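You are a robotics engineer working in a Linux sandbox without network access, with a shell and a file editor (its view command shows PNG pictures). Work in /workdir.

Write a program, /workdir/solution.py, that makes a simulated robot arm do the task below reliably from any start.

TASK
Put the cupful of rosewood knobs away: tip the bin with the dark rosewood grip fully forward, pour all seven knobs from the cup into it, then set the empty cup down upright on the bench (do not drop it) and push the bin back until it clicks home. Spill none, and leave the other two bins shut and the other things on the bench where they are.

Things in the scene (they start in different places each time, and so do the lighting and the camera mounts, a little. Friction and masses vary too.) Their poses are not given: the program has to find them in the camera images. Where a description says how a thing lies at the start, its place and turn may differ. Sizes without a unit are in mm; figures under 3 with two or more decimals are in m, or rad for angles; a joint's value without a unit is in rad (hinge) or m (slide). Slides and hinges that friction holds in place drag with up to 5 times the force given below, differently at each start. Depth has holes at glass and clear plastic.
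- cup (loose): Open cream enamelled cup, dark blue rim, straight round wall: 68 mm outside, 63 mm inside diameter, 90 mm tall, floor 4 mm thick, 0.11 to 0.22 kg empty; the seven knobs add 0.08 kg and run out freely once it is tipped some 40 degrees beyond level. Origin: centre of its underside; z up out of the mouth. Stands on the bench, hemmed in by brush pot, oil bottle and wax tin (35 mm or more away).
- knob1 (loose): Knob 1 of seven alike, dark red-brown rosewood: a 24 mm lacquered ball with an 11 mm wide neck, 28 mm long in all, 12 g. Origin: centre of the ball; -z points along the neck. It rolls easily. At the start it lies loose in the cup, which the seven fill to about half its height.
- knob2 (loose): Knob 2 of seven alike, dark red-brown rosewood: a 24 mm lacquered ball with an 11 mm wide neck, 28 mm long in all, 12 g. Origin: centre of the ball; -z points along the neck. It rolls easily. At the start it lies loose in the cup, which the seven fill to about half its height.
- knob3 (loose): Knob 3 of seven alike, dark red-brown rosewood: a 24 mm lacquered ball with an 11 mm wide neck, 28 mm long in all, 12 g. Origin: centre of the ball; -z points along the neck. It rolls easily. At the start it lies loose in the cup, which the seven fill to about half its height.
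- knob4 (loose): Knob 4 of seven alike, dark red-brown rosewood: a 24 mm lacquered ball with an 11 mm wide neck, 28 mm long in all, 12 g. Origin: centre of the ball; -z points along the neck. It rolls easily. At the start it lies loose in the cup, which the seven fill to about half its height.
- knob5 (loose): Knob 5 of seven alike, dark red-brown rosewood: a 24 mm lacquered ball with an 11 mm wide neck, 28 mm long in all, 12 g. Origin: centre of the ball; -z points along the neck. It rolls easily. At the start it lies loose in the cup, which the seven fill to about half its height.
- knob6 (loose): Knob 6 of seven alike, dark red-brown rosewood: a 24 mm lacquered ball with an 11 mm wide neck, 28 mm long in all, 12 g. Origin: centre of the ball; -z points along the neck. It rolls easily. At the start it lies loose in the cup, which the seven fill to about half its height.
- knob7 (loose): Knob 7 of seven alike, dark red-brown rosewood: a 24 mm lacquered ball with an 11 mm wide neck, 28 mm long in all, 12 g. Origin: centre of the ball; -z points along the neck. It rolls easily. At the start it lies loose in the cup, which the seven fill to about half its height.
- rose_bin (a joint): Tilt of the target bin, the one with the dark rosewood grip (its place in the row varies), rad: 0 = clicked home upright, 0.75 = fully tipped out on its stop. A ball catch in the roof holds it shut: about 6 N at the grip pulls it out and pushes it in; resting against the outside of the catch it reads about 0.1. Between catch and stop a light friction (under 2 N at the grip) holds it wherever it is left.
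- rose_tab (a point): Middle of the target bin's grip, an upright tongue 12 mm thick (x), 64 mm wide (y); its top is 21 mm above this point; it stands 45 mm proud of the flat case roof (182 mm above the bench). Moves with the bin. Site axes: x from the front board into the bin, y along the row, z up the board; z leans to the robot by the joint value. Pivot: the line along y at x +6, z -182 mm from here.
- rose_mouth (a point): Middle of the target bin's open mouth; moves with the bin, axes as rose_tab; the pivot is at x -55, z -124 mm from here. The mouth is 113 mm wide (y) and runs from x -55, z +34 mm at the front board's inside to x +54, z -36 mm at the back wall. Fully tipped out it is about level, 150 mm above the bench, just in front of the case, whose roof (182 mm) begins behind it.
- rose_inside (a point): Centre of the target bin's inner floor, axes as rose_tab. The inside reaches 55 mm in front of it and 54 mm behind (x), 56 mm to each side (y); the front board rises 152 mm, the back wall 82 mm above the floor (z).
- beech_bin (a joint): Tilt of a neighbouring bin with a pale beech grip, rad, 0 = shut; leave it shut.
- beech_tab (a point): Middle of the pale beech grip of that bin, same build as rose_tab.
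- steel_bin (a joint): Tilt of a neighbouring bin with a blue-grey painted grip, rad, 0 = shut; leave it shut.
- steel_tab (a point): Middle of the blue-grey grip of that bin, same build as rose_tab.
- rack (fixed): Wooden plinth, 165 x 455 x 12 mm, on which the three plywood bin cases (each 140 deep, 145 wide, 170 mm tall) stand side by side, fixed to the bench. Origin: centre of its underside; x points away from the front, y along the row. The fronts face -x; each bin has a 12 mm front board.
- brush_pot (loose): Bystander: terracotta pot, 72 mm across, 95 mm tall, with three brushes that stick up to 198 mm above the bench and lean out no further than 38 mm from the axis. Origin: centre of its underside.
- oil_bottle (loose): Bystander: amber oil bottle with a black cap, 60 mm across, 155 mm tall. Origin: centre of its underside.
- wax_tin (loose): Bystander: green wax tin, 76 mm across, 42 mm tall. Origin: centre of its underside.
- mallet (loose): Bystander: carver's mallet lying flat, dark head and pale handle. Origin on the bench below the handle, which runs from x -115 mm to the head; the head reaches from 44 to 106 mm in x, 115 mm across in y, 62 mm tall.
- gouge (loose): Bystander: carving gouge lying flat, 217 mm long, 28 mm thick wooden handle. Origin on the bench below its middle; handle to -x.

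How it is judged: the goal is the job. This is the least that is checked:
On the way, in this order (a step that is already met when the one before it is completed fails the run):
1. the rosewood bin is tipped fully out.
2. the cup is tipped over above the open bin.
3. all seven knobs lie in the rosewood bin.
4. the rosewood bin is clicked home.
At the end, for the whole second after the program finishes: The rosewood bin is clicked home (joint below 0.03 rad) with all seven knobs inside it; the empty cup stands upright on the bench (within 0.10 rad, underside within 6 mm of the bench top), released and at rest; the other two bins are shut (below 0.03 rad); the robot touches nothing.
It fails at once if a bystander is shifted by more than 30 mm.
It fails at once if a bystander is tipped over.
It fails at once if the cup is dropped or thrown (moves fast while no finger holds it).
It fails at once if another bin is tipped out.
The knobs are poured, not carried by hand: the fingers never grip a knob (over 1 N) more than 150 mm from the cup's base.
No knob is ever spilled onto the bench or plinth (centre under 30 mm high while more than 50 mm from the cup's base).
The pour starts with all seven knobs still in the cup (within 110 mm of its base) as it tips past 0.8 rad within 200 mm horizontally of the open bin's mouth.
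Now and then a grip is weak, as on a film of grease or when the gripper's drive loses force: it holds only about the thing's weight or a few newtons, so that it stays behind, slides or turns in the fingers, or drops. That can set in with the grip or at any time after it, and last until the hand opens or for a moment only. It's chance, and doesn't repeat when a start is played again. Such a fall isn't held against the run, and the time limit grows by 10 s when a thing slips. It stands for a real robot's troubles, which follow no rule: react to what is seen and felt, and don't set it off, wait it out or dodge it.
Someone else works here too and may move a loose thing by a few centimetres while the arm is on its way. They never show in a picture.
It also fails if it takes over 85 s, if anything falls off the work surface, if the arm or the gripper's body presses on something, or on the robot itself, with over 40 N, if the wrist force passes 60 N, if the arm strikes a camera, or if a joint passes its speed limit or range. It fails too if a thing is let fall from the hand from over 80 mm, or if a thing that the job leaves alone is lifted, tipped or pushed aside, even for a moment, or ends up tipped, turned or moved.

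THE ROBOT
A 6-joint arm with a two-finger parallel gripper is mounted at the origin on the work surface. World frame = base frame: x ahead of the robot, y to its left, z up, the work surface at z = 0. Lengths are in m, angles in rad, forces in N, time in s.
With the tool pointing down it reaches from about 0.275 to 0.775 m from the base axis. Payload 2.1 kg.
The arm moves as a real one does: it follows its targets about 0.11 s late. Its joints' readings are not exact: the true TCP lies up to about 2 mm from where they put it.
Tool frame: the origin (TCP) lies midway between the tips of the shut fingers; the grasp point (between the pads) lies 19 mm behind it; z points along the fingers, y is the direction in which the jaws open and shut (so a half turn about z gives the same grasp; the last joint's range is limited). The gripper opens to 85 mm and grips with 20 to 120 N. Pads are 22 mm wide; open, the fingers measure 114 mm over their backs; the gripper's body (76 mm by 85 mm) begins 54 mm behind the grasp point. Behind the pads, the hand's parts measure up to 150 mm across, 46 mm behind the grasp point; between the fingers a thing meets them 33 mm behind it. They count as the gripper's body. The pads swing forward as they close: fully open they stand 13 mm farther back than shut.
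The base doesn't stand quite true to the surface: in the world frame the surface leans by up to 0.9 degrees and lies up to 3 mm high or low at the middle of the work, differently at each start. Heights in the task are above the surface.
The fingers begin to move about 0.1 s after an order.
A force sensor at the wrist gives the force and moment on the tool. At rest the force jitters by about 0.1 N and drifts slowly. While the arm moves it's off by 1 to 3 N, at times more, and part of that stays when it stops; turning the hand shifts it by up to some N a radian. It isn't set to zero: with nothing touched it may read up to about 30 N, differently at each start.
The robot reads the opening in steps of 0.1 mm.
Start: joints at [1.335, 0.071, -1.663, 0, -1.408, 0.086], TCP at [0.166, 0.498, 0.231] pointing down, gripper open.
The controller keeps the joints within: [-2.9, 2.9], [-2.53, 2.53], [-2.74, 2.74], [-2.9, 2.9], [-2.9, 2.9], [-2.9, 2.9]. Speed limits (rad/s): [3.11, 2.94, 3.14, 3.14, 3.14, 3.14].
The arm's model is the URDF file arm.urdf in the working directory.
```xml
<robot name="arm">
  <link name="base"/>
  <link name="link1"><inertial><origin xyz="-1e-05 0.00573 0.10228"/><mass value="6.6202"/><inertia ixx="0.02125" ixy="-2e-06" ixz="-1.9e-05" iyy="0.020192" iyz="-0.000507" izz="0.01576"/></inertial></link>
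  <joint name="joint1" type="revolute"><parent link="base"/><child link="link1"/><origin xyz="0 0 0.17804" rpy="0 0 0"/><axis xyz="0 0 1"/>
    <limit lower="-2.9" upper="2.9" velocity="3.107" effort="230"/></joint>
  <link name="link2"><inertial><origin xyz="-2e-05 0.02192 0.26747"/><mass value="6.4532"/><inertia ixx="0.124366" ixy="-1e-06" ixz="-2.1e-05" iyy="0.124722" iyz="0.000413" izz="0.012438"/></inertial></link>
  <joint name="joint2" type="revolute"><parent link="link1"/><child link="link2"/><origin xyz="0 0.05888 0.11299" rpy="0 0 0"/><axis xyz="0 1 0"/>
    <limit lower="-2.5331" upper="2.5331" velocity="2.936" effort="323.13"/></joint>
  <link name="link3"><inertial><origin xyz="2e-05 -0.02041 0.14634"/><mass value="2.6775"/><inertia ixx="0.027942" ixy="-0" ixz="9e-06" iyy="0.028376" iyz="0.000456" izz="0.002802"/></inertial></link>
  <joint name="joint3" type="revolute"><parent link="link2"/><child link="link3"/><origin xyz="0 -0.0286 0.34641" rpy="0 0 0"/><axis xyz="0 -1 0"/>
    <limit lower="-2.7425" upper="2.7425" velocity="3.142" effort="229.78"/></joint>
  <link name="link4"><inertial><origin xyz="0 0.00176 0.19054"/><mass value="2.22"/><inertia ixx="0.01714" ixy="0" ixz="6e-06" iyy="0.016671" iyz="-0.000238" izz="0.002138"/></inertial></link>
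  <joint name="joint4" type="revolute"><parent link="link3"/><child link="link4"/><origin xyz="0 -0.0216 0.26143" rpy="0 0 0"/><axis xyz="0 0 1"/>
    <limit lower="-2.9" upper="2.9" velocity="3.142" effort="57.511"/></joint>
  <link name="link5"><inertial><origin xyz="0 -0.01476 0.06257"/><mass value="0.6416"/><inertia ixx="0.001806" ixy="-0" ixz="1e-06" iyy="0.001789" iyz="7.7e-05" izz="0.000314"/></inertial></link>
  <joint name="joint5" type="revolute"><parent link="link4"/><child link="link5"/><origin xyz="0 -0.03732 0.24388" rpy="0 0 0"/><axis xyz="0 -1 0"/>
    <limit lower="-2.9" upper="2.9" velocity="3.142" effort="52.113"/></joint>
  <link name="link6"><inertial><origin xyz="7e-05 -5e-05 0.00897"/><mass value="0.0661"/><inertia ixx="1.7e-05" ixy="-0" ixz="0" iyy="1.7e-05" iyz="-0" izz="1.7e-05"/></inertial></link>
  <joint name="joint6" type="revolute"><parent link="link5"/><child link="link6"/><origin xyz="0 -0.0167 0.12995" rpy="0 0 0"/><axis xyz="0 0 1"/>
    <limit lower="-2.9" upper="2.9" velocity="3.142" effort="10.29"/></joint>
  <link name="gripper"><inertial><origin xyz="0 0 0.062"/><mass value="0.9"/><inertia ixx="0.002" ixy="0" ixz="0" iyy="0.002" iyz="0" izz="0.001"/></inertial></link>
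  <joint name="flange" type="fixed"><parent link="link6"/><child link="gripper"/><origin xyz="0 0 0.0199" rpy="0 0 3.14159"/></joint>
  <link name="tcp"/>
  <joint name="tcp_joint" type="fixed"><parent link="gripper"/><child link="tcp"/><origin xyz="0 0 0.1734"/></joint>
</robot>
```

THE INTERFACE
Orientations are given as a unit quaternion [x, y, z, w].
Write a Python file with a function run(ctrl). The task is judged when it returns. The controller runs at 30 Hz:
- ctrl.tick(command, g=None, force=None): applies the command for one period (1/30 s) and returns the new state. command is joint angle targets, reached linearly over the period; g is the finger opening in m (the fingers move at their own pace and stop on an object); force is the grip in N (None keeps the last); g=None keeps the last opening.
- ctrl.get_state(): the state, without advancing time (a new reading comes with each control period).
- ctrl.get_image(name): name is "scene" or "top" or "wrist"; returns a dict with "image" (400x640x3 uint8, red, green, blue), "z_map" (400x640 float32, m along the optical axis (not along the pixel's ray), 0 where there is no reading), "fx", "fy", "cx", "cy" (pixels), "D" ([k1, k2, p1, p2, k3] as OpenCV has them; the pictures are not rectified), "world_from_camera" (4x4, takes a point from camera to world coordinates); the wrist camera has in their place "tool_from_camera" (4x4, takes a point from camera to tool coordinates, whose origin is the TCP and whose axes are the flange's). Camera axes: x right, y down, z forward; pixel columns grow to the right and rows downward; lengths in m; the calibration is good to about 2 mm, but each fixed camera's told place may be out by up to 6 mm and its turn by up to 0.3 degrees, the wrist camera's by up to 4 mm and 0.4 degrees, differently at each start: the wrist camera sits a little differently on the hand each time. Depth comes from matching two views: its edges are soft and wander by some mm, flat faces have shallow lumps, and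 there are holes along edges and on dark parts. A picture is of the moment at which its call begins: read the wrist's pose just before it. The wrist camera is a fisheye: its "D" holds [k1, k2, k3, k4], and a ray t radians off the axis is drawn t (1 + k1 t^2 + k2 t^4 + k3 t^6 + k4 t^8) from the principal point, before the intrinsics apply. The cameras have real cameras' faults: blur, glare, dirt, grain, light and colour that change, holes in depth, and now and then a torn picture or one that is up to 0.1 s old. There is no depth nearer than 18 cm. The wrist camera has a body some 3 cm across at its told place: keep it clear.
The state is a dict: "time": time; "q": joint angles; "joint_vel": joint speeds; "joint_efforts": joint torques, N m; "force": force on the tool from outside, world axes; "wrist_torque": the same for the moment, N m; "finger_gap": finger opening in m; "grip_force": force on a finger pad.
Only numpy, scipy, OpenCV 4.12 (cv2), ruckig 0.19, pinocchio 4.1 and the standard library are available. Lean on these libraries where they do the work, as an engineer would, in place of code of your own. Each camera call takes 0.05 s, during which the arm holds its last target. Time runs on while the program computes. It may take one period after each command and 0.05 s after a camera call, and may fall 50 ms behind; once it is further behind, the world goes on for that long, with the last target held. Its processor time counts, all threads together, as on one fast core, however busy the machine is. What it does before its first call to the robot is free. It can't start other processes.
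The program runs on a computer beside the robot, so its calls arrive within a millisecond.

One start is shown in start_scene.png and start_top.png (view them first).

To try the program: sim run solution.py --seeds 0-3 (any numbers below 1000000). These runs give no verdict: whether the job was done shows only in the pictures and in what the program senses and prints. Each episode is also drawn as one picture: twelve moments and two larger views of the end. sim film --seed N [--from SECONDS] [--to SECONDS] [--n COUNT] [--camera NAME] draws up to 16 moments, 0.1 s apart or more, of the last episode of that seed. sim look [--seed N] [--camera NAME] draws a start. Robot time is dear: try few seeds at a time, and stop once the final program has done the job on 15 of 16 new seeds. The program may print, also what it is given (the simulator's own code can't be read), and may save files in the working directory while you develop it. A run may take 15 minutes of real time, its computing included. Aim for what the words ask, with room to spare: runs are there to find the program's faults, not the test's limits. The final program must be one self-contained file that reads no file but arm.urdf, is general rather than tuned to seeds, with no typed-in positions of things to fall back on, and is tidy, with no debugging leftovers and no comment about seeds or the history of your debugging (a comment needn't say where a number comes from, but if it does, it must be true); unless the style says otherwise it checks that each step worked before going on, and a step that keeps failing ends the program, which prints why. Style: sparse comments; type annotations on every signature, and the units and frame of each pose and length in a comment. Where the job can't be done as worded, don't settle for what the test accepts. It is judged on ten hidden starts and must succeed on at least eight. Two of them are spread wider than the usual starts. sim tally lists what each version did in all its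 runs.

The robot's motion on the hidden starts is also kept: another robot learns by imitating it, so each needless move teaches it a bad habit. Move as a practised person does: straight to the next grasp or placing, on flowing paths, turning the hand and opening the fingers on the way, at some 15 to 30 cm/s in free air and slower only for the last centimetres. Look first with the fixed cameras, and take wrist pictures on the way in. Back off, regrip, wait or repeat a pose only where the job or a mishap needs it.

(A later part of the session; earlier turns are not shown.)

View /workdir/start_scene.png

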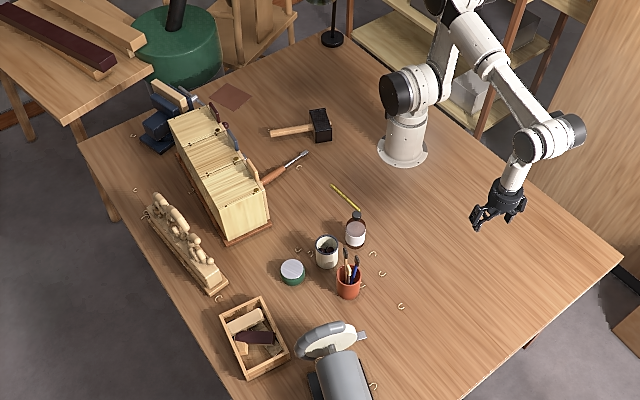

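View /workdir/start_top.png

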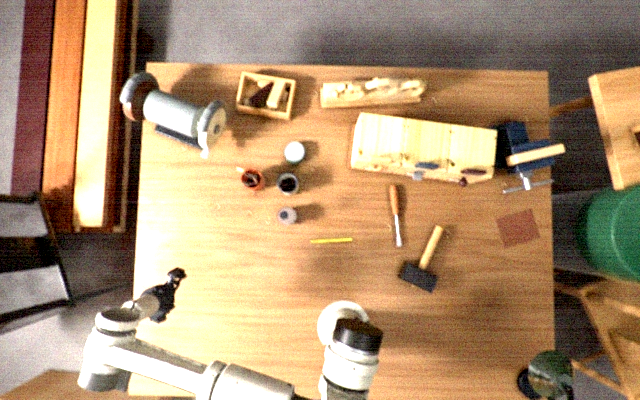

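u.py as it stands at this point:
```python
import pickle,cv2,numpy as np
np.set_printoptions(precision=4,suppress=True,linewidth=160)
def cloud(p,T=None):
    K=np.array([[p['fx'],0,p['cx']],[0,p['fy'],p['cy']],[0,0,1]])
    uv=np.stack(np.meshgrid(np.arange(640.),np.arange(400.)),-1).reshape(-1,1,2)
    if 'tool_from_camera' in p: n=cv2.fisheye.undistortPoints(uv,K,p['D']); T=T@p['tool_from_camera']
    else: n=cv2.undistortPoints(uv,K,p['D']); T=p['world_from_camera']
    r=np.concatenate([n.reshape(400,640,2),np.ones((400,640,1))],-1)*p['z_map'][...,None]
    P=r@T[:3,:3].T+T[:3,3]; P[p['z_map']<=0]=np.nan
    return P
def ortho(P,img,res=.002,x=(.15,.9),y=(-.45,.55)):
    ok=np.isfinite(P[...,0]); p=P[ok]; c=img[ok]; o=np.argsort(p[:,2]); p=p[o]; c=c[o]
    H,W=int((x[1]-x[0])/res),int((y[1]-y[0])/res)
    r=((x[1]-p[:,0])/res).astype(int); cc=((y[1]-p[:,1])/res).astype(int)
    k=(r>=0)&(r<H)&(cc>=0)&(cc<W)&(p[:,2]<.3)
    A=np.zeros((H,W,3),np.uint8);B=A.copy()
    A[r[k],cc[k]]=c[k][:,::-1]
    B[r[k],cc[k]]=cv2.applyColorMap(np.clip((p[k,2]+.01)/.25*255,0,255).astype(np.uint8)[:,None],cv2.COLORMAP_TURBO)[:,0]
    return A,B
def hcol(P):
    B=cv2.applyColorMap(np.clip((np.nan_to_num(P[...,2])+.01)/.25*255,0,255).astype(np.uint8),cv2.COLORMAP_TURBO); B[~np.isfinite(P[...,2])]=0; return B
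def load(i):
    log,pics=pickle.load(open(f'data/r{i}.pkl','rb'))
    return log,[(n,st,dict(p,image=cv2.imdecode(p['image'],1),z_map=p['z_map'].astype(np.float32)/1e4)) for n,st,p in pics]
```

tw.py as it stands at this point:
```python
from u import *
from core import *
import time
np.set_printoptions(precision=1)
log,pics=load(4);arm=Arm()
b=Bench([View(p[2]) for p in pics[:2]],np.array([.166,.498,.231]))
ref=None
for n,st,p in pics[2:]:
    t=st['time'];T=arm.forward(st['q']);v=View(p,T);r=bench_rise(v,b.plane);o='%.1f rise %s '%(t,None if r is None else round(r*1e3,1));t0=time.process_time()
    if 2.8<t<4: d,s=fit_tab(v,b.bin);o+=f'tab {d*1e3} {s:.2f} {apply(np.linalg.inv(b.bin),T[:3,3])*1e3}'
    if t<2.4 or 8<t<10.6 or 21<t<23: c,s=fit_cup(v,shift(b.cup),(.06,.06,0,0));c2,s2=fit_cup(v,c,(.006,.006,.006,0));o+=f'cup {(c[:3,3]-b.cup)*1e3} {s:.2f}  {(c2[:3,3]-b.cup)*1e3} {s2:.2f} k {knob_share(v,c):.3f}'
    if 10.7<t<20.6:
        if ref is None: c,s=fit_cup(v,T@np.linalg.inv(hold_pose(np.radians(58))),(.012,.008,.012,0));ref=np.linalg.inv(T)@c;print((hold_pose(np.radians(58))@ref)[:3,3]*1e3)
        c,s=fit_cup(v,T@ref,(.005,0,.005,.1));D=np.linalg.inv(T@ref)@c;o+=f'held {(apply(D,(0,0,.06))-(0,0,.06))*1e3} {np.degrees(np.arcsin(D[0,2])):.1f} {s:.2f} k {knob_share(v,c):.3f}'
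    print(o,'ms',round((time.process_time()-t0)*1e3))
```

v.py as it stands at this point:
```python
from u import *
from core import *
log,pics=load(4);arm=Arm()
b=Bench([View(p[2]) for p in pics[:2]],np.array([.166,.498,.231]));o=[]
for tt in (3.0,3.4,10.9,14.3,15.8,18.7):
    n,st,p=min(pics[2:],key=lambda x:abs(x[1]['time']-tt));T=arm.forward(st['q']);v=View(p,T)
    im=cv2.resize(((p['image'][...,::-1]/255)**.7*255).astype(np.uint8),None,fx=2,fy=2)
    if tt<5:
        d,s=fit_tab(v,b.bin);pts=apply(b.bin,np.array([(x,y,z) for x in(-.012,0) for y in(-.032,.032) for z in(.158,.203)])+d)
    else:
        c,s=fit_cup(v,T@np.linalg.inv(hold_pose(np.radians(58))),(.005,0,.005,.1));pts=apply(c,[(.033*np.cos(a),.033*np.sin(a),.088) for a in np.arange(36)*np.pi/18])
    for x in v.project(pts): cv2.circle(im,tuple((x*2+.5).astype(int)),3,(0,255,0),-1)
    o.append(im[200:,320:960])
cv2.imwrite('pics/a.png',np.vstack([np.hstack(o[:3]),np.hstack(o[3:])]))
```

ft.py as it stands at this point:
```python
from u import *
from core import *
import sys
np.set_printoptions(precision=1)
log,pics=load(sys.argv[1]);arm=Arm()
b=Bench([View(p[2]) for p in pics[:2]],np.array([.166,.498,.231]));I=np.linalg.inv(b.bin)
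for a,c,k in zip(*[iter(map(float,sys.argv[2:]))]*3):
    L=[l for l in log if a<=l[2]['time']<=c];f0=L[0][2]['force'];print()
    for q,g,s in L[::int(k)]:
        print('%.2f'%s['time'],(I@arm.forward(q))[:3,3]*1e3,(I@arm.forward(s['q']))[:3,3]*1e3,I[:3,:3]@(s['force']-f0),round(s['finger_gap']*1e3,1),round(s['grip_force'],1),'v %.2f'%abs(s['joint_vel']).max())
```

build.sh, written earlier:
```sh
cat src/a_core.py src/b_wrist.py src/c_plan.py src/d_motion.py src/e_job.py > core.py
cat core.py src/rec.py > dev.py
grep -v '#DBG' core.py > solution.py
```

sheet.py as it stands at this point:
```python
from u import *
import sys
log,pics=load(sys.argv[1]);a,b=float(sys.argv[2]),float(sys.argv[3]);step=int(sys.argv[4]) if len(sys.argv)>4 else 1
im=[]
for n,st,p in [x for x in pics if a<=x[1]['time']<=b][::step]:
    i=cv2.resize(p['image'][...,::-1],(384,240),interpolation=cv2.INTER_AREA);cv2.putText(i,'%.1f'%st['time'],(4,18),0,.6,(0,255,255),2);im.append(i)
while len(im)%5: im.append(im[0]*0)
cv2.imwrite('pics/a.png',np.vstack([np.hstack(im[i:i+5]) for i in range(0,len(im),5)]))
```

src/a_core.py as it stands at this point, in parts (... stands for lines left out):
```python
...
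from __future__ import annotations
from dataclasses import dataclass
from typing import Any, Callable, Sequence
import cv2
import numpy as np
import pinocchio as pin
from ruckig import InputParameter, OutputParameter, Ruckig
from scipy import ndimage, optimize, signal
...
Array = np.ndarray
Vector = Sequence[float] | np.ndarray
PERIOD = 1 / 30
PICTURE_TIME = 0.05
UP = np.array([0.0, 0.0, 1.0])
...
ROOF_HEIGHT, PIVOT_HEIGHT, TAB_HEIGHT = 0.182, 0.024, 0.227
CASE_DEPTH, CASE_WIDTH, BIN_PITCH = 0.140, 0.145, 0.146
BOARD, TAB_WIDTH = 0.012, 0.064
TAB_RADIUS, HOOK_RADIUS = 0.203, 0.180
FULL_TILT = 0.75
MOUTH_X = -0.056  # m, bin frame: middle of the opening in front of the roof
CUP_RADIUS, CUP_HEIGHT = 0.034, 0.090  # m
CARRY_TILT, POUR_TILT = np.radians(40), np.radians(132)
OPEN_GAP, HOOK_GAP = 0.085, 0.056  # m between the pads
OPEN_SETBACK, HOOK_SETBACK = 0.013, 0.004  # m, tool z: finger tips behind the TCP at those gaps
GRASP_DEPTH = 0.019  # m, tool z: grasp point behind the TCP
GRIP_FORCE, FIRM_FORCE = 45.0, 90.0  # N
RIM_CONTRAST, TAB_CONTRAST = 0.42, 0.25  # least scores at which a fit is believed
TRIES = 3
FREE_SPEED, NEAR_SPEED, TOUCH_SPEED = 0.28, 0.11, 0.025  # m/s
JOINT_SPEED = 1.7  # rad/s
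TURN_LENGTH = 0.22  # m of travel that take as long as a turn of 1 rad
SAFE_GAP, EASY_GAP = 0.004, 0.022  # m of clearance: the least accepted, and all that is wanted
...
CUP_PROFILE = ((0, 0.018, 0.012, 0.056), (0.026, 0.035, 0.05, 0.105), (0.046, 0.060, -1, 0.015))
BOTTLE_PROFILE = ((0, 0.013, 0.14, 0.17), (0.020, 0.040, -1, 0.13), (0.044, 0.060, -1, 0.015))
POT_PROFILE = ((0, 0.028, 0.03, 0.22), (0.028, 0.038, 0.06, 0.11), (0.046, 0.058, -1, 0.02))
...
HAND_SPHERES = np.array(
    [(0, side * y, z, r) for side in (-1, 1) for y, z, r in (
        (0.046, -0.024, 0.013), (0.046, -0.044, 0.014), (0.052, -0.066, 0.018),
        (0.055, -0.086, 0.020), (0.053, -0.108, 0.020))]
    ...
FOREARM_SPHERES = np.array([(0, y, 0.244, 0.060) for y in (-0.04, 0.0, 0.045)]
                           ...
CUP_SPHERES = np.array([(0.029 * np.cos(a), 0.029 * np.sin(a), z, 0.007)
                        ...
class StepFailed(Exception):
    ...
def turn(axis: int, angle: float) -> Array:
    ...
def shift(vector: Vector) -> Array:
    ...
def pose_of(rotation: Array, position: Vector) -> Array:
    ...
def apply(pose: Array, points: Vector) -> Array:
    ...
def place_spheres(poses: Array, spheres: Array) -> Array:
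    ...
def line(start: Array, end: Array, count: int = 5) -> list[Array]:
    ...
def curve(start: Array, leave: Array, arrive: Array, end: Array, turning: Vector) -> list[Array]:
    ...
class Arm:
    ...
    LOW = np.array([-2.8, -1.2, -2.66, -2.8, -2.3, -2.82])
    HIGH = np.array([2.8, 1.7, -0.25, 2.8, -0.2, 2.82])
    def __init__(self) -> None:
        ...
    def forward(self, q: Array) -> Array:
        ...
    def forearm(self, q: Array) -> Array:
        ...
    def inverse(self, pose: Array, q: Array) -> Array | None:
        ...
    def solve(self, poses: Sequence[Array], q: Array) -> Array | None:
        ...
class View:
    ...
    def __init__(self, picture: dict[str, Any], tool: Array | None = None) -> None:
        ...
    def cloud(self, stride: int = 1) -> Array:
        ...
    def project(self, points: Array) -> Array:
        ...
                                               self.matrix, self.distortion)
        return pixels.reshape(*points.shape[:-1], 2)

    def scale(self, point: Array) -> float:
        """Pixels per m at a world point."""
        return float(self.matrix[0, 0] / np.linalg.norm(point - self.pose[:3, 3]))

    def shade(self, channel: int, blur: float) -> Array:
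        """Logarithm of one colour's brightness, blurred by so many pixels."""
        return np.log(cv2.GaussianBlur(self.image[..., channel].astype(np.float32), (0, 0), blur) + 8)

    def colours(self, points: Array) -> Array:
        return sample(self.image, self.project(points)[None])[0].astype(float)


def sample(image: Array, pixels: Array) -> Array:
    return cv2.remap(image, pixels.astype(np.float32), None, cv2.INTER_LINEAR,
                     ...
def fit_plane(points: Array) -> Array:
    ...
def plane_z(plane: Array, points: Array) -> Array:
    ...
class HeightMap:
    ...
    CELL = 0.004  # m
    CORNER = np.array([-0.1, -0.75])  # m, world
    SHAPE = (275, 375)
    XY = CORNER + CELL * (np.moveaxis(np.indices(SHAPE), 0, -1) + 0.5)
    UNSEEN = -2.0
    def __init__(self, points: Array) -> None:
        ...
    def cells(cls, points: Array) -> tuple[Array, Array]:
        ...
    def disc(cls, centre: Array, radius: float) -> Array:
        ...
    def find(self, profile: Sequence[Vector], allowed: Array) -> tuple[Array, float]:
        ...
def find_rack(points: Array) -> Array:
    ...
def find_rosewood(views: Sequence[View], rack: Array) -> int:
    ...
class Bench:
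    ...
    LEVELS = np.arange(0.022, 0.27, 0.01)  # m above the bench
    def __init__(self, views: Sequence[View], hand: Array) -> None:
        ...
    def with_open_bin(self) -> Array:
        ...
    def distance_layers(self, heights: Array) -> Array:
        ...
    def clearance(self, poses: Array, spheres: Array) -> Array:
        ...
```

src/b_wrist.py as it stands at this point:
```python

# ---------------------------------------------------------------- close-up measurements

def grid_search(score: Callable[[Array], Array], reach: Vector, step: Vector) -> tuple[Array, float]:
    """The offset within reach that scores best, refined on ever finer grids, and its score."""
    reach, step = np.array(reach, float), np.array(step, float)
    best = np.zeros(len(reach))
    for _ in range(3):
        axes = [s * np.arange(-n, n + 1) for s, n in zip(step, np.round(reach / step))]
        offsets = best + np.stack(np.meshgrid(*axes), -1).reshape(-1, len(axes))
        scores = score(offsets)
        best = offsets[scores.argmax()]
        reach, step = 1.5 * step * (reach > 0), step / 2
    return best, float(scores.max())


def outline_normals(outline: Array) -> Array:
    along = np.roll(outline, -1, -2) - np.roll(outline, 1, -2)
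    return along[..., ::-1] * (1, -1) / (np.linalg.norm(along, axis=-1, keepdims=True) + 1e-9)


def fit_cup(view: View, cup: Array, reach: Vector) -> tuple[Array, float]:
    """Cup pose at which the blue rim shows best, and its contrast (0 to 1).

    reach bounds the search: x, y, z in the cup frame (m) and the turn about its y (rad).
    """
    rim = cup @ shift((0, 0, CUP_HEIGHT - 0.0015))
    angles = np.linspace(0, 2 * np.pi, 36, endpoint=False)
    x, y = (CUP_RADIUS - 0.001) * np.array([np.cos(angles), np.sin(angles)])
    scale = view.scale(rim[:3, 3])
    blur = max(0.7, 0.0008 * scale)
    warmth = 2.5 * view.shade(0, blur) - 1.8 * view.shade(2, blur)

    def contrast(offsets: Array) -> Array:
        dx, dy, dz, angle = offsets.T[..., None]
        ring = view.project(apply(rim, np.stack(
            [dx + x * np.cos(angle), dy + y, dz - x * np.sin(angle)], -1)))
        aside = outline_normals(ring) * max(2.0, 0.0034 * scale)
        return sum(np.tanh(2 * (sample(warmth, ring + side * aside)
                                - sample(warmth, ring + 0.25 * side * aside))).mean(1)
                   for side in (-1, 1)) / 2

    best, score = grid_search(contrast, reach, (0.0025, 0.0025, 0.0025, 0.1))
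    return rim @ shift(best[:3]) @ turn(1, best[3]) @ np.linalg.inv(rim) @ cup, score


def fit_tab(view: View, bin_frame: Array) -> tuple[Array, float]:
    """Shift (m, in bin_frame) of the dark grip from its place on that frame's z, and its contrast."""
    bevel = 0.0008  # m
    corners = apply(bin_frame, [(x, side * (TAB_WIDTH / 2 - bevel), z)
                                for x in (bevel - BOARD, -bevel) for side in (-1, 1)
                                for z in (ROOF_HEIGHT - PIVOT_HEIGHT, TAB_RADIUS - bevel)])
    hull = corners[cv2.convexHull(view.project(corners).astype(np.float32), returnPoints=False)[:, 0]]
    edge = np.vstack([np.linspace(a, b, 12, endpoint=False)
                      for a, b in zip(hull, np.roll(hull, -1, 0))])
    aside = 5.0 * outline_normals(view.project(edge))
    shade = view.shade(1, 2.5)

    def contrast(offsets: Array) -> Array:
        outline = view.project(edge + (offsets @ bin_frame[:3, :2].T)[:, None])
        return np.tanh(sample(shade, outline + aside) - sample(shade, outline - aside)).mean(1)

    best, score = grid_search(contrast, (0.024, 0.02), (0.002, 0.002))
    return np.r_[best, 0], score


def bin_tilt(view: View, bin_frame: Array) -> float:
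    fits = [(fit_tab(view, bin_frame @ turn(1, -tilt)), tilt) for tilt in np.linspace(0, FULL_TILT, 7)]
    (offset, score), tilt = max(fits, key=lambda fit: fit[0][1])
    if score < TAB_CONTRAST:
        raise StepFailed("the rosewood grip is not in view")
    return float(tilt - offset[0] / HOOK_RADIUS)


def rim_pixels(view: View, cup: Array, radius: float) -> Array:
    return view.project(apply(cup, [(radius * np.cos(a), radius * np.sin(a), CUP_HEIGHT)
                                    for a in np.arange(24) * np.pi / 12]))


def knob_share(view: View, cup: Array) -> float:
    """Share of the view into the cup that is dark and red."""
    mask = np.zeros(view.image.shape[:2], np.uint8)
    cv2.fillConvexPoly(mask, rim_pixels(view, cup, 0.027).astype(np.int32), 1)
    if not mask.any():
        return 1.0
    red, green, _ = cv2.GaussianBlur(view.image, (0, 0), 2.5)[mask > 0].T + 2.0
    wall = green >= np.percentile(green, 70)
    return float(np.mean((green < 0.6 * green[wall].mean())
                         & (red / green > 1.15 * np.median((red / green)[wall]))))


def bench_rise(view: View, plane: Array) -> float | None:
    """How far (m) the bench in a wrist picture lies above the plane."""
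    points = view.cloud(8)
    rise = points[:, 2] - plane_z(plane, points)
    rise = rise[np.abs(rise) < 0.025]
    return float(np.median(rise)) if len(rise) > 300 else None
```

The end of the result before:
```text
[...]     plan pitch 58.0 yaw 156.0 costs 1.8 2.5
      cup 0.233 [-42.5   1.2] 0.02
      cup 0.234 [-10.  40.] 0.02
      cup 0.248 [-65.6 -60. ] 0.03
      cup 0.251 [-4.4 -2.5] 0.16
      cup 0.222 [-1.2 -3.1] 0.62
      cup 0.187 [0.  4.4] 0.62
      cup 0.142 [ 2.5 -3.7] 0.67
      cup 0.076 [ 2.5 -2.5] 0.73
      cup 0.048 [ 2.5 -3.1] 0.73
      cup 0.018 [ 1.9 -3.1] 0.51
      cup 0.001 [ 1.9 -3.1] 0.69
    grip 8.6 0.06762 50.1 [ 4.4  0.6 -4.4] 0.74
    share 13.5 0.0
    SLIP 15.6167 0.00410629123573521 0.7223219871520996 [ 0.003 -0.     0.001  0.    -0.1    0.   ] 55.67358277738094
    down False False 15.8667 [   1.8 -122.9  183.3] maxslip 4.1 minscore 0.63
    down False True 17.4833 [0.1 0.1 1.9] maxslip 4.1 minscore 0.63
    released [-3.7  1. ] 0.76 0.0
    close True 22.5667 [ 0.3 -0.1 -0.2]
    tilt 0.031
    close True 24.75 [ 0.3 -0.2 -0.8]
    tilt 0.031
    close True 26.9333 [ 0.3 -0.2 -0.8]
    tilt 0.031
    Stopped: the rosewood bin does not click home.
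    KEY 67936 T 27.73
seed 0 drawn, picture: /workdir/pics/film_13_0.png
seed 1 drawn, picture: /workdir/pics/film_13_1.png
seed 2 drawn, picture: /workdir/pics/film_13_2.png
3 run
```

```bash
cd /workdir; cat > pick.py <<'E'
from u import *
import sys
o=[];C={}
for a in sys.argv[1:]:
    s,t=a.split(':');C.setdefault(s,load(s)[1]) if s not in C else 0
    n,st,p=min(C[s],key=lambda x:abs(x[1]['time']-float(t)));i=p['image'][...,::-1].copy();cv2.putText(i,s+' %.2f'%st['time'],(4,18),0,.6,(0,255,255),2);o.append(i)
while len(o)%3:o.append(o[0]*0)
cv2.imwrite('pics/a.png',np.vstack([np.hstack(o[i:i+3]) for i in range(0,len(o),3)]))
E
python3 pick.py 0:3.5 0:7.3 0:8.1 1:2.9 1:8.7 1:13.6 2:2.6 2:3 2:28
```

View /workdir/pics/a.png

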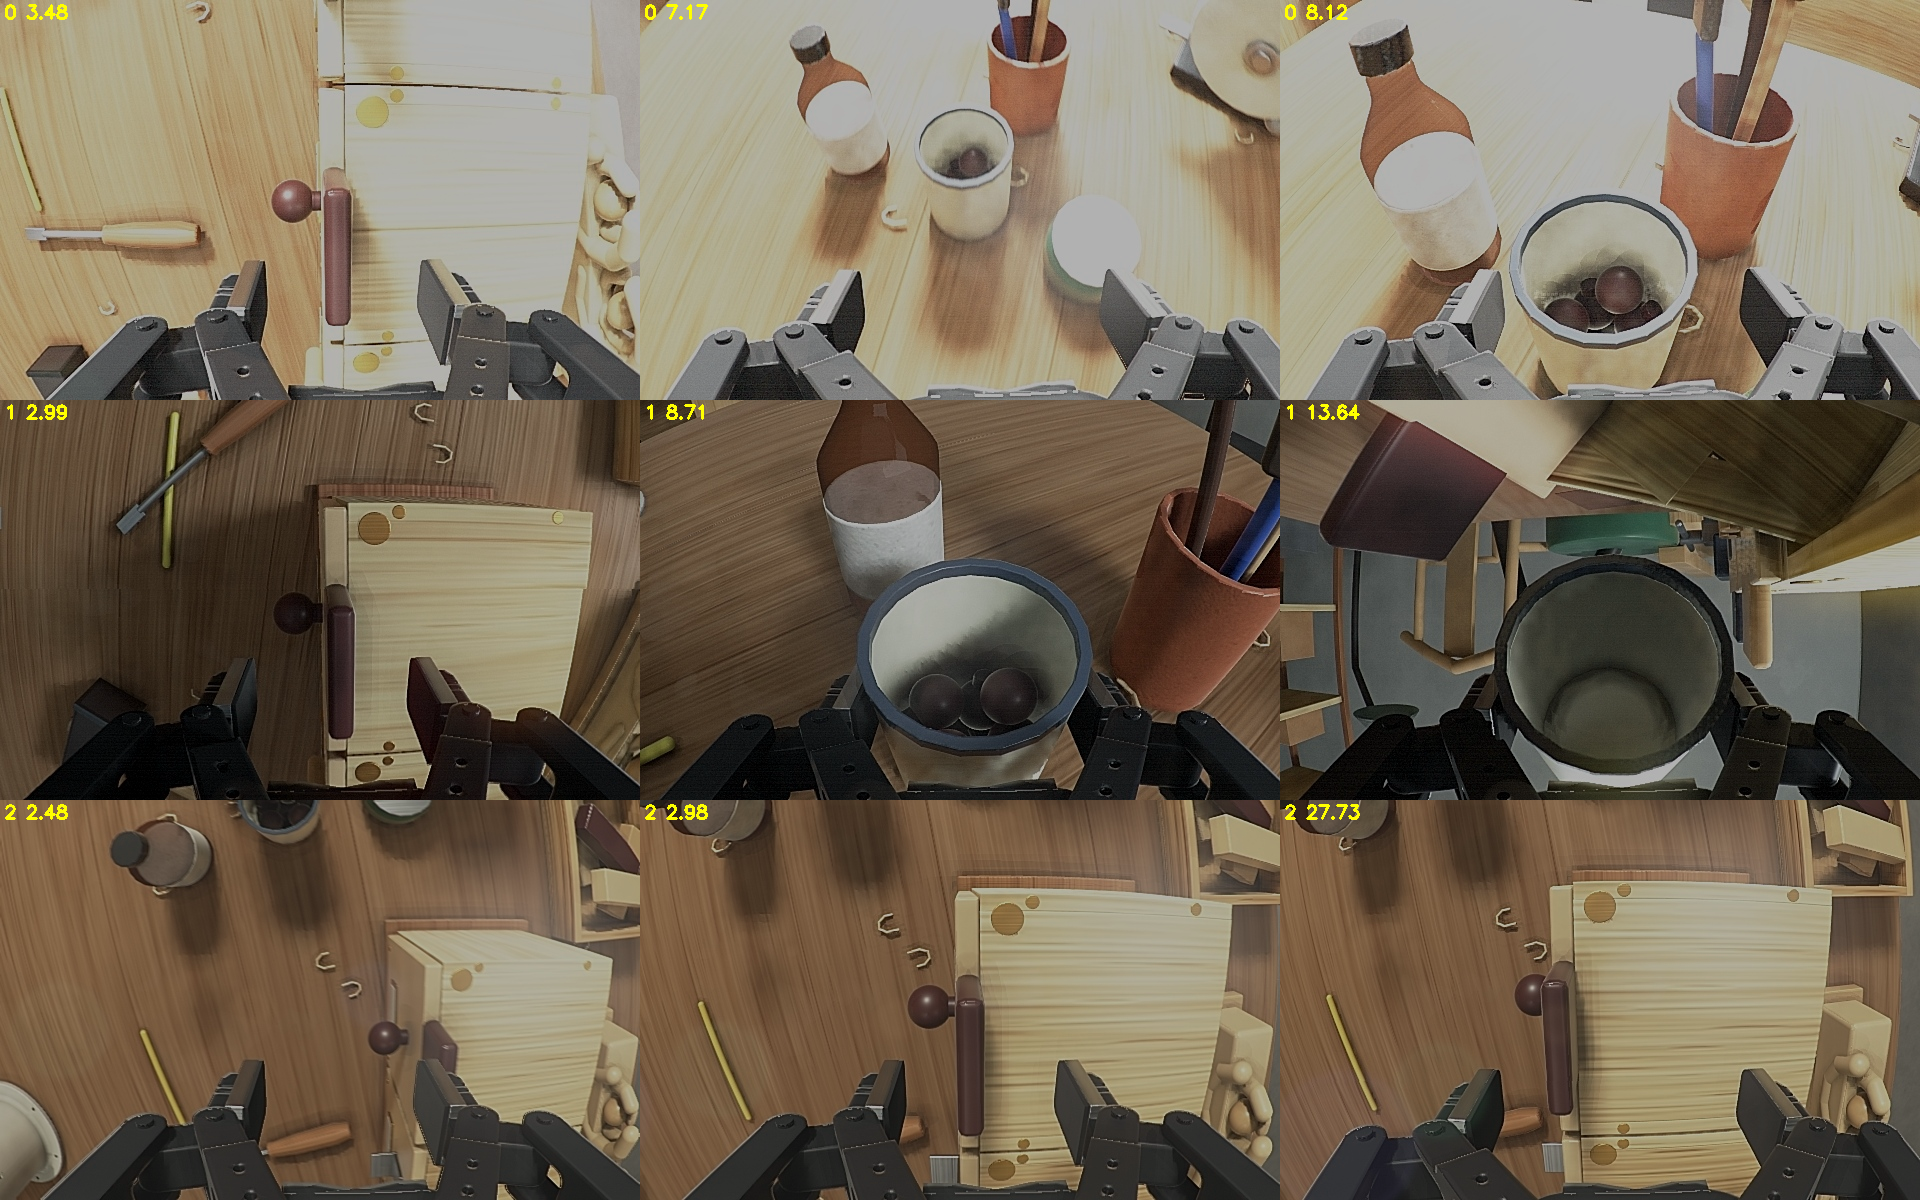

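```bash
cd /workdir; python3 - <<'E'
s=open('src/a_core.py').read()
a=s.index("    def shade(");b=s.index("    def colours")
s=s[:a]+'''    def shades(self, blur: float) -> Array:
        """Logarithm of the picture, blurred by so many pixels."""
        return cv2.log(cv2.GaussianBlur(self.image.astype(np.float32), (0, 0), blur) + 8)

'''+s[b:]
open('src/a_core.py','w').write(s)
s=open('src/b_wrist.py').read()
a=s.index("def fit_cup");b=s.index("def fit_tab")
s=s[:a]+'''def edge_field(shades: Array, weak: float) -> Array:
    """Cosine and sine of twice the colour gradient's angle, fading below the gradient weak."""
    gx, gy = (cv2.Sobel(shades, -1, *order, scale=1 / 8) for order in ((1, 0), (0, 1)))
    xx, yy, xy = (cv2.transform(a * b, np.full((1, 3), 1 / 3)) for a, b in ((gx, gx), (gy, gy), (gx, gy)))
    strength = xx + yy + np.float32(weak ** 2)
    return cv2.merge([(xx - yy) / strength, 2 * xy / strength])

PP=dict(r=.0328,w=.0017,h=.0017,weak=.15,mix=.35,blur=.0005)  #DBG

def fit_cup(view: View, cup: Array, reach: Vector) -> tuple[Array, float]:
    """Cup pose at which the rim shows best, as a blue band between two edges, and its score.

    reach bounds the search: x, y, z in the cup frame (m) and the turn about its y (rad).
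    """
    radius, half_band = PP['r'], PP['w']  # m
    rim = cup @ shift((0, 0, CUP_HEIGHT - half_band))
    angles = np.linspace(0, 2 * np.pi, 36, endpoint=False)
    cos, sin = np.cos(angles), np.sin(angles)
    scale = view.scale(rim[:3, 3])
    blur = max(0.8, PP['blur'] * scale)
    shades = view.shades(blur)
    warmth, edges = 2.5 * shades[..., 0] - 1.8 * shades[..., 2], edge_field(shades, PP['weak'] / blur)

    def rim_score(offsets: Array) -> Array:
        dx, dy, dz, angle = offsets.T[..., None]
        ring = view.project(apply(rim, np.stack([
            dx + radius * cos * np.cos(angle), dy + radius * sin,
            dz - radius * cos * np.sin(angle)], -1))).astype(np.float32)
        normals = outline_normals(ring)
        nx, ny = normals[..., 0], normals[..., 1]
        # The band looks wider at the near and far side, where its height shows too.
        aside = normals * (half_band * scale * (1 + 0.4 * np.abs(ny)))[..., None]
        total = np.zeros(nx.shape, np.float32)
        for side in (-aside, aside):
            edge = sample(edges, ring + side)
            total += (1-PP['mix']) * (edge[..., 0] * (nx * nx - ny * ny) + edge[..., 1] * 2 * nx * ny)
            total += PP['mix'] * np.tanh(2 * (sample(warmth, ring + 1.7 * side)
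                                         - sample(warmth, ring + 0.4 * side)))
        return total.mean(1) / 2

    best, score = grid_search(rim_score, reach, (0.0025, 0.0025, 0.0025, 0.1))
    return rim @ shift(best[:3]) @ turn(1, best[3]) @ np.linalg.inv(rim) @ cup, score


'''+s[b:]
s=s.replace("    shade = view.shade(1, 2.5)\n","    shades = view.shades(2.0)\n    shade = 2.0 * shades[..., 1] - 1.4 * shades[..., 2]\n").replace("aside = 5.0 *","aside = 4.0 *")
open('src/b_wrist.py','w').write(s)
E
sh build.sh
cat > tw.py <<'E'
from u import *
from core import *
import time,core
np.set_printoptions(precision=2)
arm=Arm();S={}
cups={0:(.4335,.297,.0057),1:(.378,.2616,.0025),2:(.524,.3176,.0004),4:(.4755,.2706,-.002)}
held={1:(8.6,17.2,58),2:(8.5,17.4,58),4:(10.8,20.3,58)}
appr={0:(7,9),1:(6,8.4),2:(7,8.4),4:(8.8,10.5)}
for i in cups: S[i]=[(st['time'],View(p,arm.forward(st['q']))) for n,st,p in load(i)[1][2:]]
def ev():
    o=''
    for i,(a,b,p) in held.items():
        R=[];ref=None
        for t,v in S[i]:
            if a<t<b:
                if ref is None: ref=np.linalg.inv(v.tool)@fit_cup(v,v.tool@np.linalg.inv(hold_pose(np.radians(p))),(.012,.007,.01,0))[0]
                e=v.tool@ref;c,s=fit_cup(v,e,(.01,0,.01,.2));R.append((np.linalg.norm(rim_pixels(v,c,.034)-rim_pixels(v,e,.034),axis=1).mean()/v.scale(apply(c,.09*UP))*1e3,s,abs(np.degrees((np.linalg.inv(e)@c)[0,2]))))
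        R=np.array(R);o+='z%.0f slip %.1f ang %.0f sc %.2f/%.2f | '%((hold_pose(np.radians(p))@ref)[2,3]*1e3,R[:,0].max(),R[:,2].max(),R[:,1].min(),R[:,1].mean())
    F=[]
    for i,(a,b) in appr.items():
        R=[]
        for t,v in S[i]:
            if a<t<b:
                t0=time.process_time();c,s=fit_cup(v,shift(cups[i]),(.07,.07,0,0));dt=time.process_time()-t0;R.append(s)
                for d in((.06,0,0),(-.06,0,0),(0,.06,0)):F.append(fit_cup(v,shift(np.add(cups[i],d)),(.04,.04,0,0))[1])
        o+='%.2f/%.2f '%(min(R),np.mean(R))
    return o+'false %.2f ms %d'%(max(F),dt*1e3)
base=dict(PP)
for ch in [{},dict(w=.0015),dict(w=.0019),dict(w=.0021),dict(weak=.08),dict(weak=.05),dict(mix=.2,weak=.08),dict(blur=.00035,weak=.08)]:
    PP.update(base);PP.update(ch);print(ch,'\n  ',ev())
for i in cups:
    b=Bench([View(p[2]) for p in load(i)[1][:2]],np.array([.166,.498,.231]))
    for t,v in S[i]:
        l=apply(np.linalg.inv(b.bin),v.tool[:3,3])
        if np.hypot(l[0]+.008,l[1])<.04 and (t<4 or t>20): d,s=fit_tab(v,shift((0,0,bench_rise(v,b.plane)))@b.bin);print(i,round(t,1),d*1e3,round(s,2),l*1e3)
E
OPENBLAS_NUM_THREADS=1 python3 tw.py
```

```text
{} 
   z-4 slip 3.6 ang 11 sc 0.57/0.64 | z-4 slip 3.1 ang 6 sc 0.50/0.56 | z-1 slip 1.1 ang 3 sc 0.54/0.65 | 0.25/0.28 0.30/0.42 0.38/0.46 0.53/0.57 false 0.15 ms 19
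{'w': 0.0015} 
   z-6 slip 3.9 ang 11 sc 0.52/0.60 | z-5 slip 3.7 ang 6 sc 0.45/0.52 | z-1 slip 1.0 ang 4 sc 0.49/0.61 | 0.22/0.28 0.27/0.37 0.35/0.44 0.49/0.53 false 0.15 ms 19
{'w': 0.0019} 
   z-4 slip 3.7 ang 11 sc 0.53/0.64 | z-3 slip 3.4 ang 7 sc 0.51/0.57 | z-0 slip 0.8 ang 1 sc 0.56/0.65 | 0.27/0.31 0.35/0.45 0.40/0.49 0.56/0.62 false 0.15 ms 19
{'w': 0.0021} 
   z-4 slip 3.8 ang 11 sc 0.47/0.61 | z-2 slip 3.7 ang 7 sc 0.49/0.54 | z-0 slip 1.0 ang 3 sc 0.52/0.62 | 0.27/0.34 0.38/0.47 0.40/0.51 0.58/0.64 false 0.16 ms 17
{'weak': 0.08} 
   z-4 slip 3.4 ang 10 sc 0.66/0.75 | z-4 slip 3.3 ang 7 sc 0.62/0.69 | z-0 slip 0.8 ang 3 sc 0.64/0.75 | 0.36/0.38 0.39/0.52 0.47/0.58 0.65/0.68 false 0.18 ms 18
{'weak': 0.05} 
   z-4 slip 3.6 ang 11 sc 0.69/0.81 | z-4 slip 3.3 ang 7 sc 0.70/0.77 | z-0 slip 0.8 ang 3 sc 0.68/0.81 | 0.42/0.43 0.45/0.60 0.52/0.65 0.71/0.74 false 0.20 ms 17
{'mix': 0.2, 'weak': 0.08} 
   z-4 slip 3.6 ang 11 sc 0.66/0.74 | z-4 slip 3.3 ang 7 sc 0.60/0.68 | z-0 slip 0.8 ang 3 sc 0.64/0.75 | 0.41/0.43 0.40/0.48 0.47/0.56 0.63/0.66 false 0.19 ms 18
{'blur': 0.00035, 'weak': 0.08} 
   z-4 slip 3.6 ang 11 sc 0.64/0.71 | z-4 slip 3.1 ang 7 sc 0.56/0.64 | z-1 slip 1.1 ang 3 sc 0.59/0.71 | 0.32/0.34 0.34/0.48 0.43/0.54 0.61/0.64 false 0.17 ms 17
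0 3.2 [ -2.5 -14.    0. ] 0.26 [-17.37   6.58 241.48]
0 3.5 [ -3.  -13.5   0. ] 0.32 [ -8.95  -0.65 208.25]
1 2.7 [ -1.5 -11.    0. ] 0.51 [-11.73  11.09 248.32]
1 3.0 [-1. -9.  0.] 0.47 [ -8.11  -0.42 213.71]
1 3.2 [ -1.  -10.5   0. ] 0.5 [ -9.79  -8.13 186.84]
1 23.1 [ -2. -12.   0.] 0.35 [ 22.61 -10.64 229.12]
2 2.7 [  5.5 -14.    0. ] 0.42 [-18.96   7.25 244.65]
2 3.0 [-6. -7.  0.] 0.41 [ -7.91   0.06 209.44]
2 23.4 [-6.5 -7.   0. ] 0.27 [ 14.55  -5.53 222.12]
2 25.6 [-6.5 -7.   0. ] 0.27 [ 14.36  -5.49 222.17]
2 27.7 [-6.5 -7.   0. ] 0.28 [ 14.38  -5.49 222.17]
4 3.0 [3.5 2.5 0. ] 0.45 [-24.37  20.91 252.34]
4 3.4 [3.5 2.  0. ] 0.45 [ -7.94   0.27 199.88]
```

```bash
cd /workdir; sed -i 's/PP=dict(.*)  #DBG/PP=dict(r=.0328,w=.0019,weak=.06,mix=.3,blur=.0005)  #DBG/' src/b_wrist.py; sh build.sh; sed '/^def ev/,$d' tw.py > v.py; cat >> v.py <<'E'
np.set_printoptions(precision=1)
for i in (1,2):
    a,b,p=held[i]
    for t,v in S[i]:
        if a<t<b:
            e=v.tool@np.linalg.inv(hold_pose(np.radians(p)));c,s=fit_cup(v,e,(.01,.005,.01,.2));D=np.linalg.inv(e)@c;print(i,round(t,1),(apply(D,.09*UP)-.09*UP)*1e3,np.degrees(D[0,2]).round(1),round(s,2))
o=[]
for i,tt in((0,3.5),(2,3.0),(2,27.7),(1,3.2),(1,23.1),(4,3.4)):
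    b=Bench([View(p[2]) for p in load(i)[1][:2]],np.array([.166,.498,.231]))
    t,v=min(S[i],key=lambda x:abs(x[0]-tt));B=shift((0,0,bench_rise(v,b.plane)))@b.bin
    d,s=fit_tab(v,B);pts=apply(B,np.array([(x,y,z) for x in(-.0112,-.0008) for y in(-.0312,.0312) for z in(.158,.2022)])+d)
    im=cv2.resize(((v.image[...,::-1]/255)**.7*255).astype(np.uint8),None,fx=3,fy=3)
    for x in v.project(pts): cv2.circle(im,tuple((x*3+1).astype(int)),3,(0,255,0),-1)
    o.append(im[420:1170,810:1130])
cv2.imwrite('pics/a.png',np.hstack(o))
E
python3 v.py
```

View /workdir/pics/a.png

```text
1 8.7 [ 3.7  3.8 -4.4] -0.0 0.82
1 9.2 [ 3.7  3.8 -4.4] -0.0 0.82
1 9.6 [ 3.7  3.8 -4.4] -0.0 0.79
1 10.0 [ 3.7  3.8 -3.8] -0.0 0.8
1 10.4 [ 3.7  3.7 -4.4] 0.0 0.84
1 10.9 [ 3.2  3.8 -3.1] 1.4 0.85
1 11.3 [ 3.1  3.8 -3.7] 0.0 0.85
1 11.7 [ 3.2  3.8 -3.1] 1.4 0.85
1 12.1 [ 3.2  3.7 -3.1] 1.4 0.8
1 12.5 [ 3.7  3.7 -4.4] -1.4 0.78
1 12.9 [ 3.2  3.7 -3.8] 1.4 0.67
1 13.4 [-0.8  3.7 -2.5] -5.7 0.66
1 13.6 [-1.5  3.8 -1.9] -7.1 0.68
1 13.7 [-0.9  3.7 -3.1] -8.6 0.68
1 14.2 [-1.5  3.7 -1.9] -7.1 0.75
1 14.8 [-1.   3.7 -3.8] -10.0 0.84
1 15.3 [-1.   3.7 -3.8] -10.0 0.82
1 15.8 [-0.3  3.7 -4.4] -10.0 0.83
1 16.3 [-0.3  3.7 -4.4] -10.0 0.81
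1 16.8 [-0.3  3.7 -4.4] -10.0 0.81
2 8.6 [ 3.1  0.6 -3.1] 0.0 0.76
2 9.1 [ 2.5  0.6 -2.5] 1.4 0.77
2 9.5 [ 2.5  0.6 -2.5] 1.4 0.76
2 9.9 [ 3.1  0.6 -3.1] -0.0 0.72
2 10.3 [ 3.1  0.6 -3.8] -1.4 0.71
2 10.8 [ 2.5  0.6 -2.5] -0.0 0.75
2 11.2 [ 2.5  0.6 -3.1] 0.0 0.8
2 11.6 [ 3.1  0.6 -3.8] -1.4 0.82
2 12.0 [ 3.1  0.6 -3.8] -1.4 0.77
2 12.4 [ 1.9  0.6 -1.9] 1.4 0.73
2 12.8 [ 2.5  0.6 -3.1] 0.0 0.78
2 13.2 [-0.8  0.  -2.5] -5.7 0.76
2 13.5 [-2.1  0.  -1.3] -5.7 0.78
2 13.6 [-2.1  0.  -1.3] -5.7 0.78
2 14.1 [-1.5  0.  -2.5] -7.1 0.8
2 14.6 [-1.5  0.  -2.5] -7.1 0.81
2 15.1 [-1.5 -0.  -3.1] -8.6 0.78
2 15.6 [-0.9  0.  -3.8] -8.6 0.72
2 15.9 [-0.9  0.  -3.1] -7.1 0.74
2 16.4 [-0.9 -0.  -3.1] -7.1 0.73
2 16.9 [-0.9 -0.  -3.1] -7.1 0.74
```

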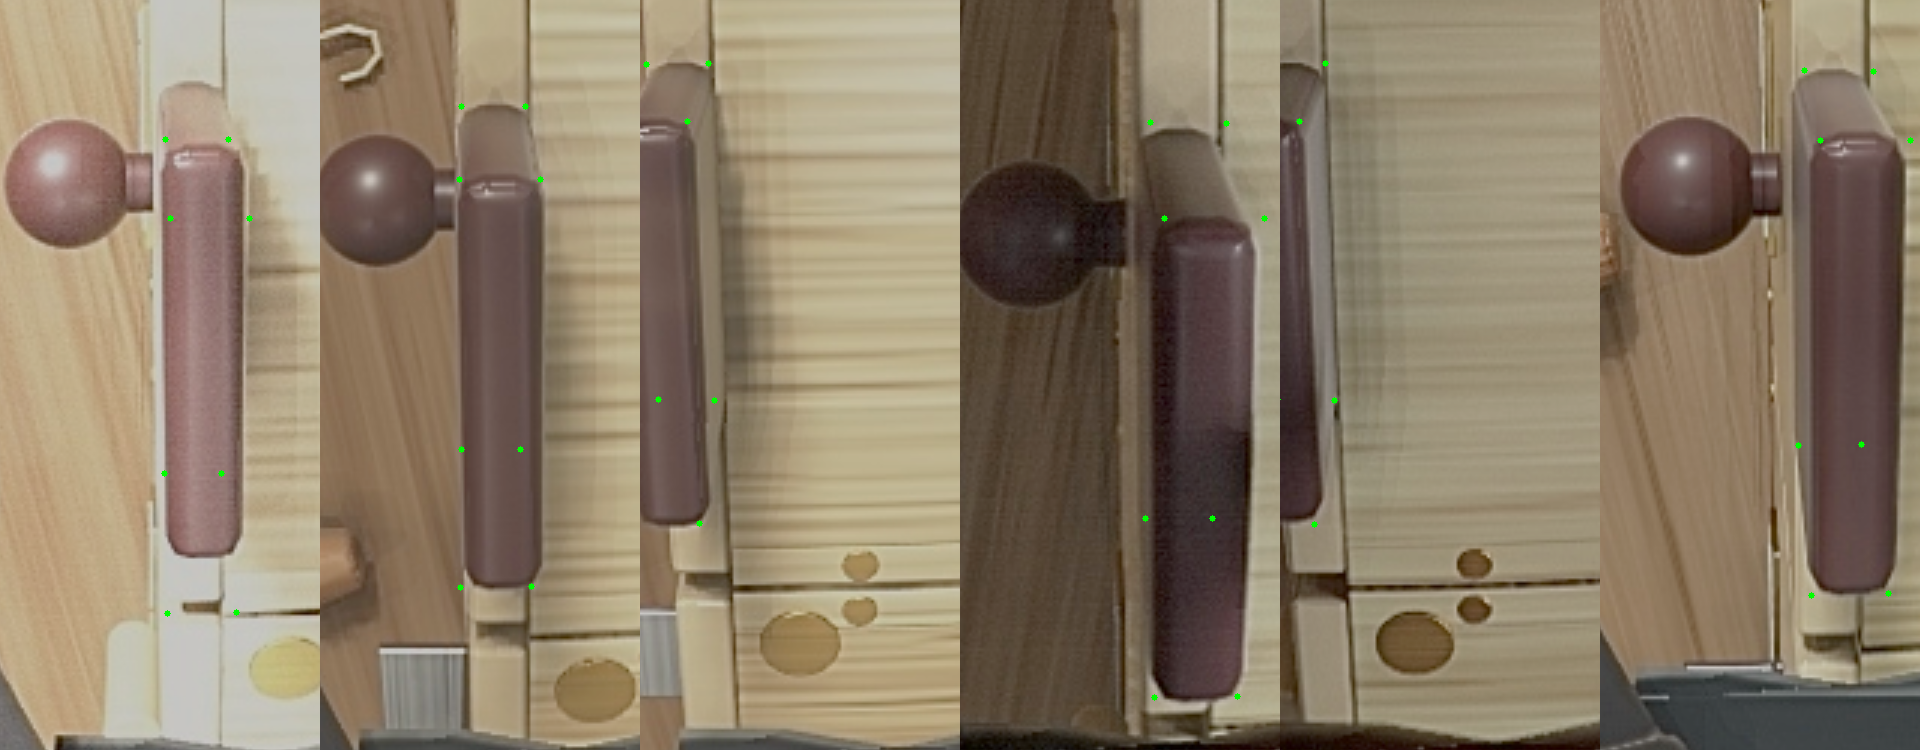

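```bash
cd /workdir; python3 ft.py 1 12.2 15 3; python3 ft.py 2 12.4 14 3; sim film --seed 2 --from 12.2 --to 13.7 --n 6 --camera scene
```

```text

12.22 [-74.8 -75.9 178.8] [-75.7 -76.8 177.9] [0. 0. 0.] 66.5 51.0 v 0.43
12.32 [-74.3 -74.2 180.9] [-75.7 -75.9 179.5] [ 0.6 -1.  -0.3] 66.5 51.0 v 0.41
12.43 [-73.8 -72.4 182.9] [-75.5 -74.1 181. ] [-0.1 -0.7  0.3] 66.5 51.0 v 0.39
12.53 [-73.1 -70.  185.3] [-74.9 -72.4 183. ] [-0.1 -0.5  0.1] 66.5 51.1 v 0.39
12.68 [-72.4 -67.4 187.6] [-74.1 -69.6 185.7] [ 0.2 -0.4  0.9] 66.5 51.1 v 0.34
12.78 [-71.8 -65.3 189.3] [-73.5 -67.6 187.8] [-0.  -0.6  0.4] 66.5 51.5 v 0.35
12.88 [-71.2 -63.  190.9] [-72.9 -65.4 189.5] [ 0.6 -0.4 -0.6] 66.5 51.9 v 0.36
13.03 [-70.2 -59.5 193.2] [-71.9 -62.  191.8] [-0.2  0.2  0.3] 66.5 52.5 v 0.34
13.12 [-69.6 -57.1 194.6] [-71.4 -59.9 193.6] [0.6 0.1 1. ] 66.5 51.3 v 0.38
13.22 [-68.9 -54.6 195.8] [-70.6 -57.4 195. ] [ 0.7 -0.5  0.9] 66.4 54.3 v 0.40
13.32 [-68.2 -52.1 197. ] [-69.9 -54.9 196.1] [ 0.7  0.2 -0.1] 66.4 52.4 v 0.40
13.47 [-67.6 -49.9 197.8] [-68.8 -51.4 196.7] [-0.3 -0.4  0.1] 66.4 51.2 v 0.25
13.57 [-67.5 -49.7 197.9] [-68.3 -50.3 197.2] [-0.  -0.2  0.3] 66.4 49.8 v 0.10
13.72 [-67.5 -49.8 197.9] [-67.8 -50.  198.1] [0.3 0.1 0.3] 65.0 99.7 v 0.01
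13.88 [-68.5 -53.4 196.5] [-67.5 -50.1 198.2] [0.3 0.  0.8] 65.0 99.2 v 0.08
13.97 [-70.8 -61.3 193. ] [-68.  -53.4 195.2] [0.7 0.5 0.5] 65.0 99.3 v 0.35
14.07 [-72.9 -68.2 188.4] [-70.7 -60.7 190.7] [ 0.6 -0.   0.1] 65.0 99.2 v 0.73
14.18 [-74.3 -73.  183.8] [-73.  -67.6 187.4] [ 0.9 -0.3  1.9] 65.0 99.2 v 0.88
14.32 [-76.1 -78.8 176.7] [-75.  -75.3 182.4] [-0.4 -0.5  2.1] 65.0 99.2 v 0.73
14.43 [-76.9 -81.5 175.5] [-76.2 -78.1 177.8] [ 0.6 -0.1 -0.2] 65.0 99.1 v 0.89
14.53 [-77.5 -83.  178.8] [-77.8 -81.1 176.4] [-0.2  0.1  0.3] 65.0 99.1 v 1.01
14.62 [-77.8 -83.6 184. ] [-78.9 -82.7 179.2] [ 0.4 -0.1  0.8] 65.0 99.1 v 1.11
14.72 [-77.9 -83.4 188.8] [-79.1 -83.2 184.4] [-0.3 -0.6  0.9] 65.0 99.2 v 1.16
14.88 [-77.5 -81.8 195.2] [-79.2 -83.9 192.1] [-0.1 -2.2  2.1] 65.0 99.2 v 1.19
14.97 [-76.9 -79.6 198.9] [-78.6 -81.1 195.6] [ 0.1 -0.9  0.9] 65.0 99.2 v 1.28

12.42 [-77.6 -64.5 203.4] [-79.  -67.  201.9] [0. 0. 0.] 67.5 51.6 v 0.41
12.57 [-76.9 -61.9 205.6] [-78.2 -64.1 204.4] [ 0.3 -0.5 -0.4] 67.5 51.6 v 0.41
12.67 [-76.3 -59.7 207.3] [-77.5 -62.  206.8] [-0.2 -0.  -0.4] 67.5 51.6 v 0.40
12.77 [-75.7 -57.4 208.9] [-76.9 -59.8 208.3] [ 0.3 -0.1  0.6] 67.5 51.6 v 0.40
12.92 [-74.7 -53.8 211.1] [-75.8 -56.2 210.4] [-0.3  0.2  0.5] 67.5 54.0 v 0.36
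13.02 [-74.1 -51.4 212.4] [-75.3 -54.2 212.2] [ 0.1 -0.4  1.2] 67.5 53.2 v 0.39
13.12 [-73.4 -48.8 213.6] [-74.5 -51.6 213.6] [ 0.2 -0.1  1.2] 67.5 56.1 v 0.40
13.22 [-72.8 -46.5 214.6] [-73.8 -49.1 214.6] [ 0.1 -0.5  0.8] 67.5 56.6 v 0.37
13.37 [-72.5 -44.9 215.1] [-73.1 -45.9 214.2] [0.2 0.  0.1] 67.5 55.8 v 0.18
13.47 [-72.5 -44.9 215.1] [-72.9 -45.2 214.6] [-0.  -0.1  0.7] 67.5 55.8 v 0.05
13.67 [-72.6 -45.6 214.9] [-72.6 -45.  215.8] [ 0.2 -0.3  0.5] 67.5 55.8 v 0.01
13.77 [-73.2 -49.  213.7] [-72.6 -45.4 214. ] [0.3 0.6 0.1] 67.5 55.8 v 0.26
13.87 [-74.4 -54.5 211. ] [-73.4 -48.6 210.3] [ 0.2  0.2 -0.6] 67.5 55.7 v 0.61
13.97 [-76.  -59.9 207.4] [-74.5 -53.9 208.4] [-0.1  0.4  1.4] 67.5 55.7 v 0.89
picture: /workdir/pics/part_0_2.png
```

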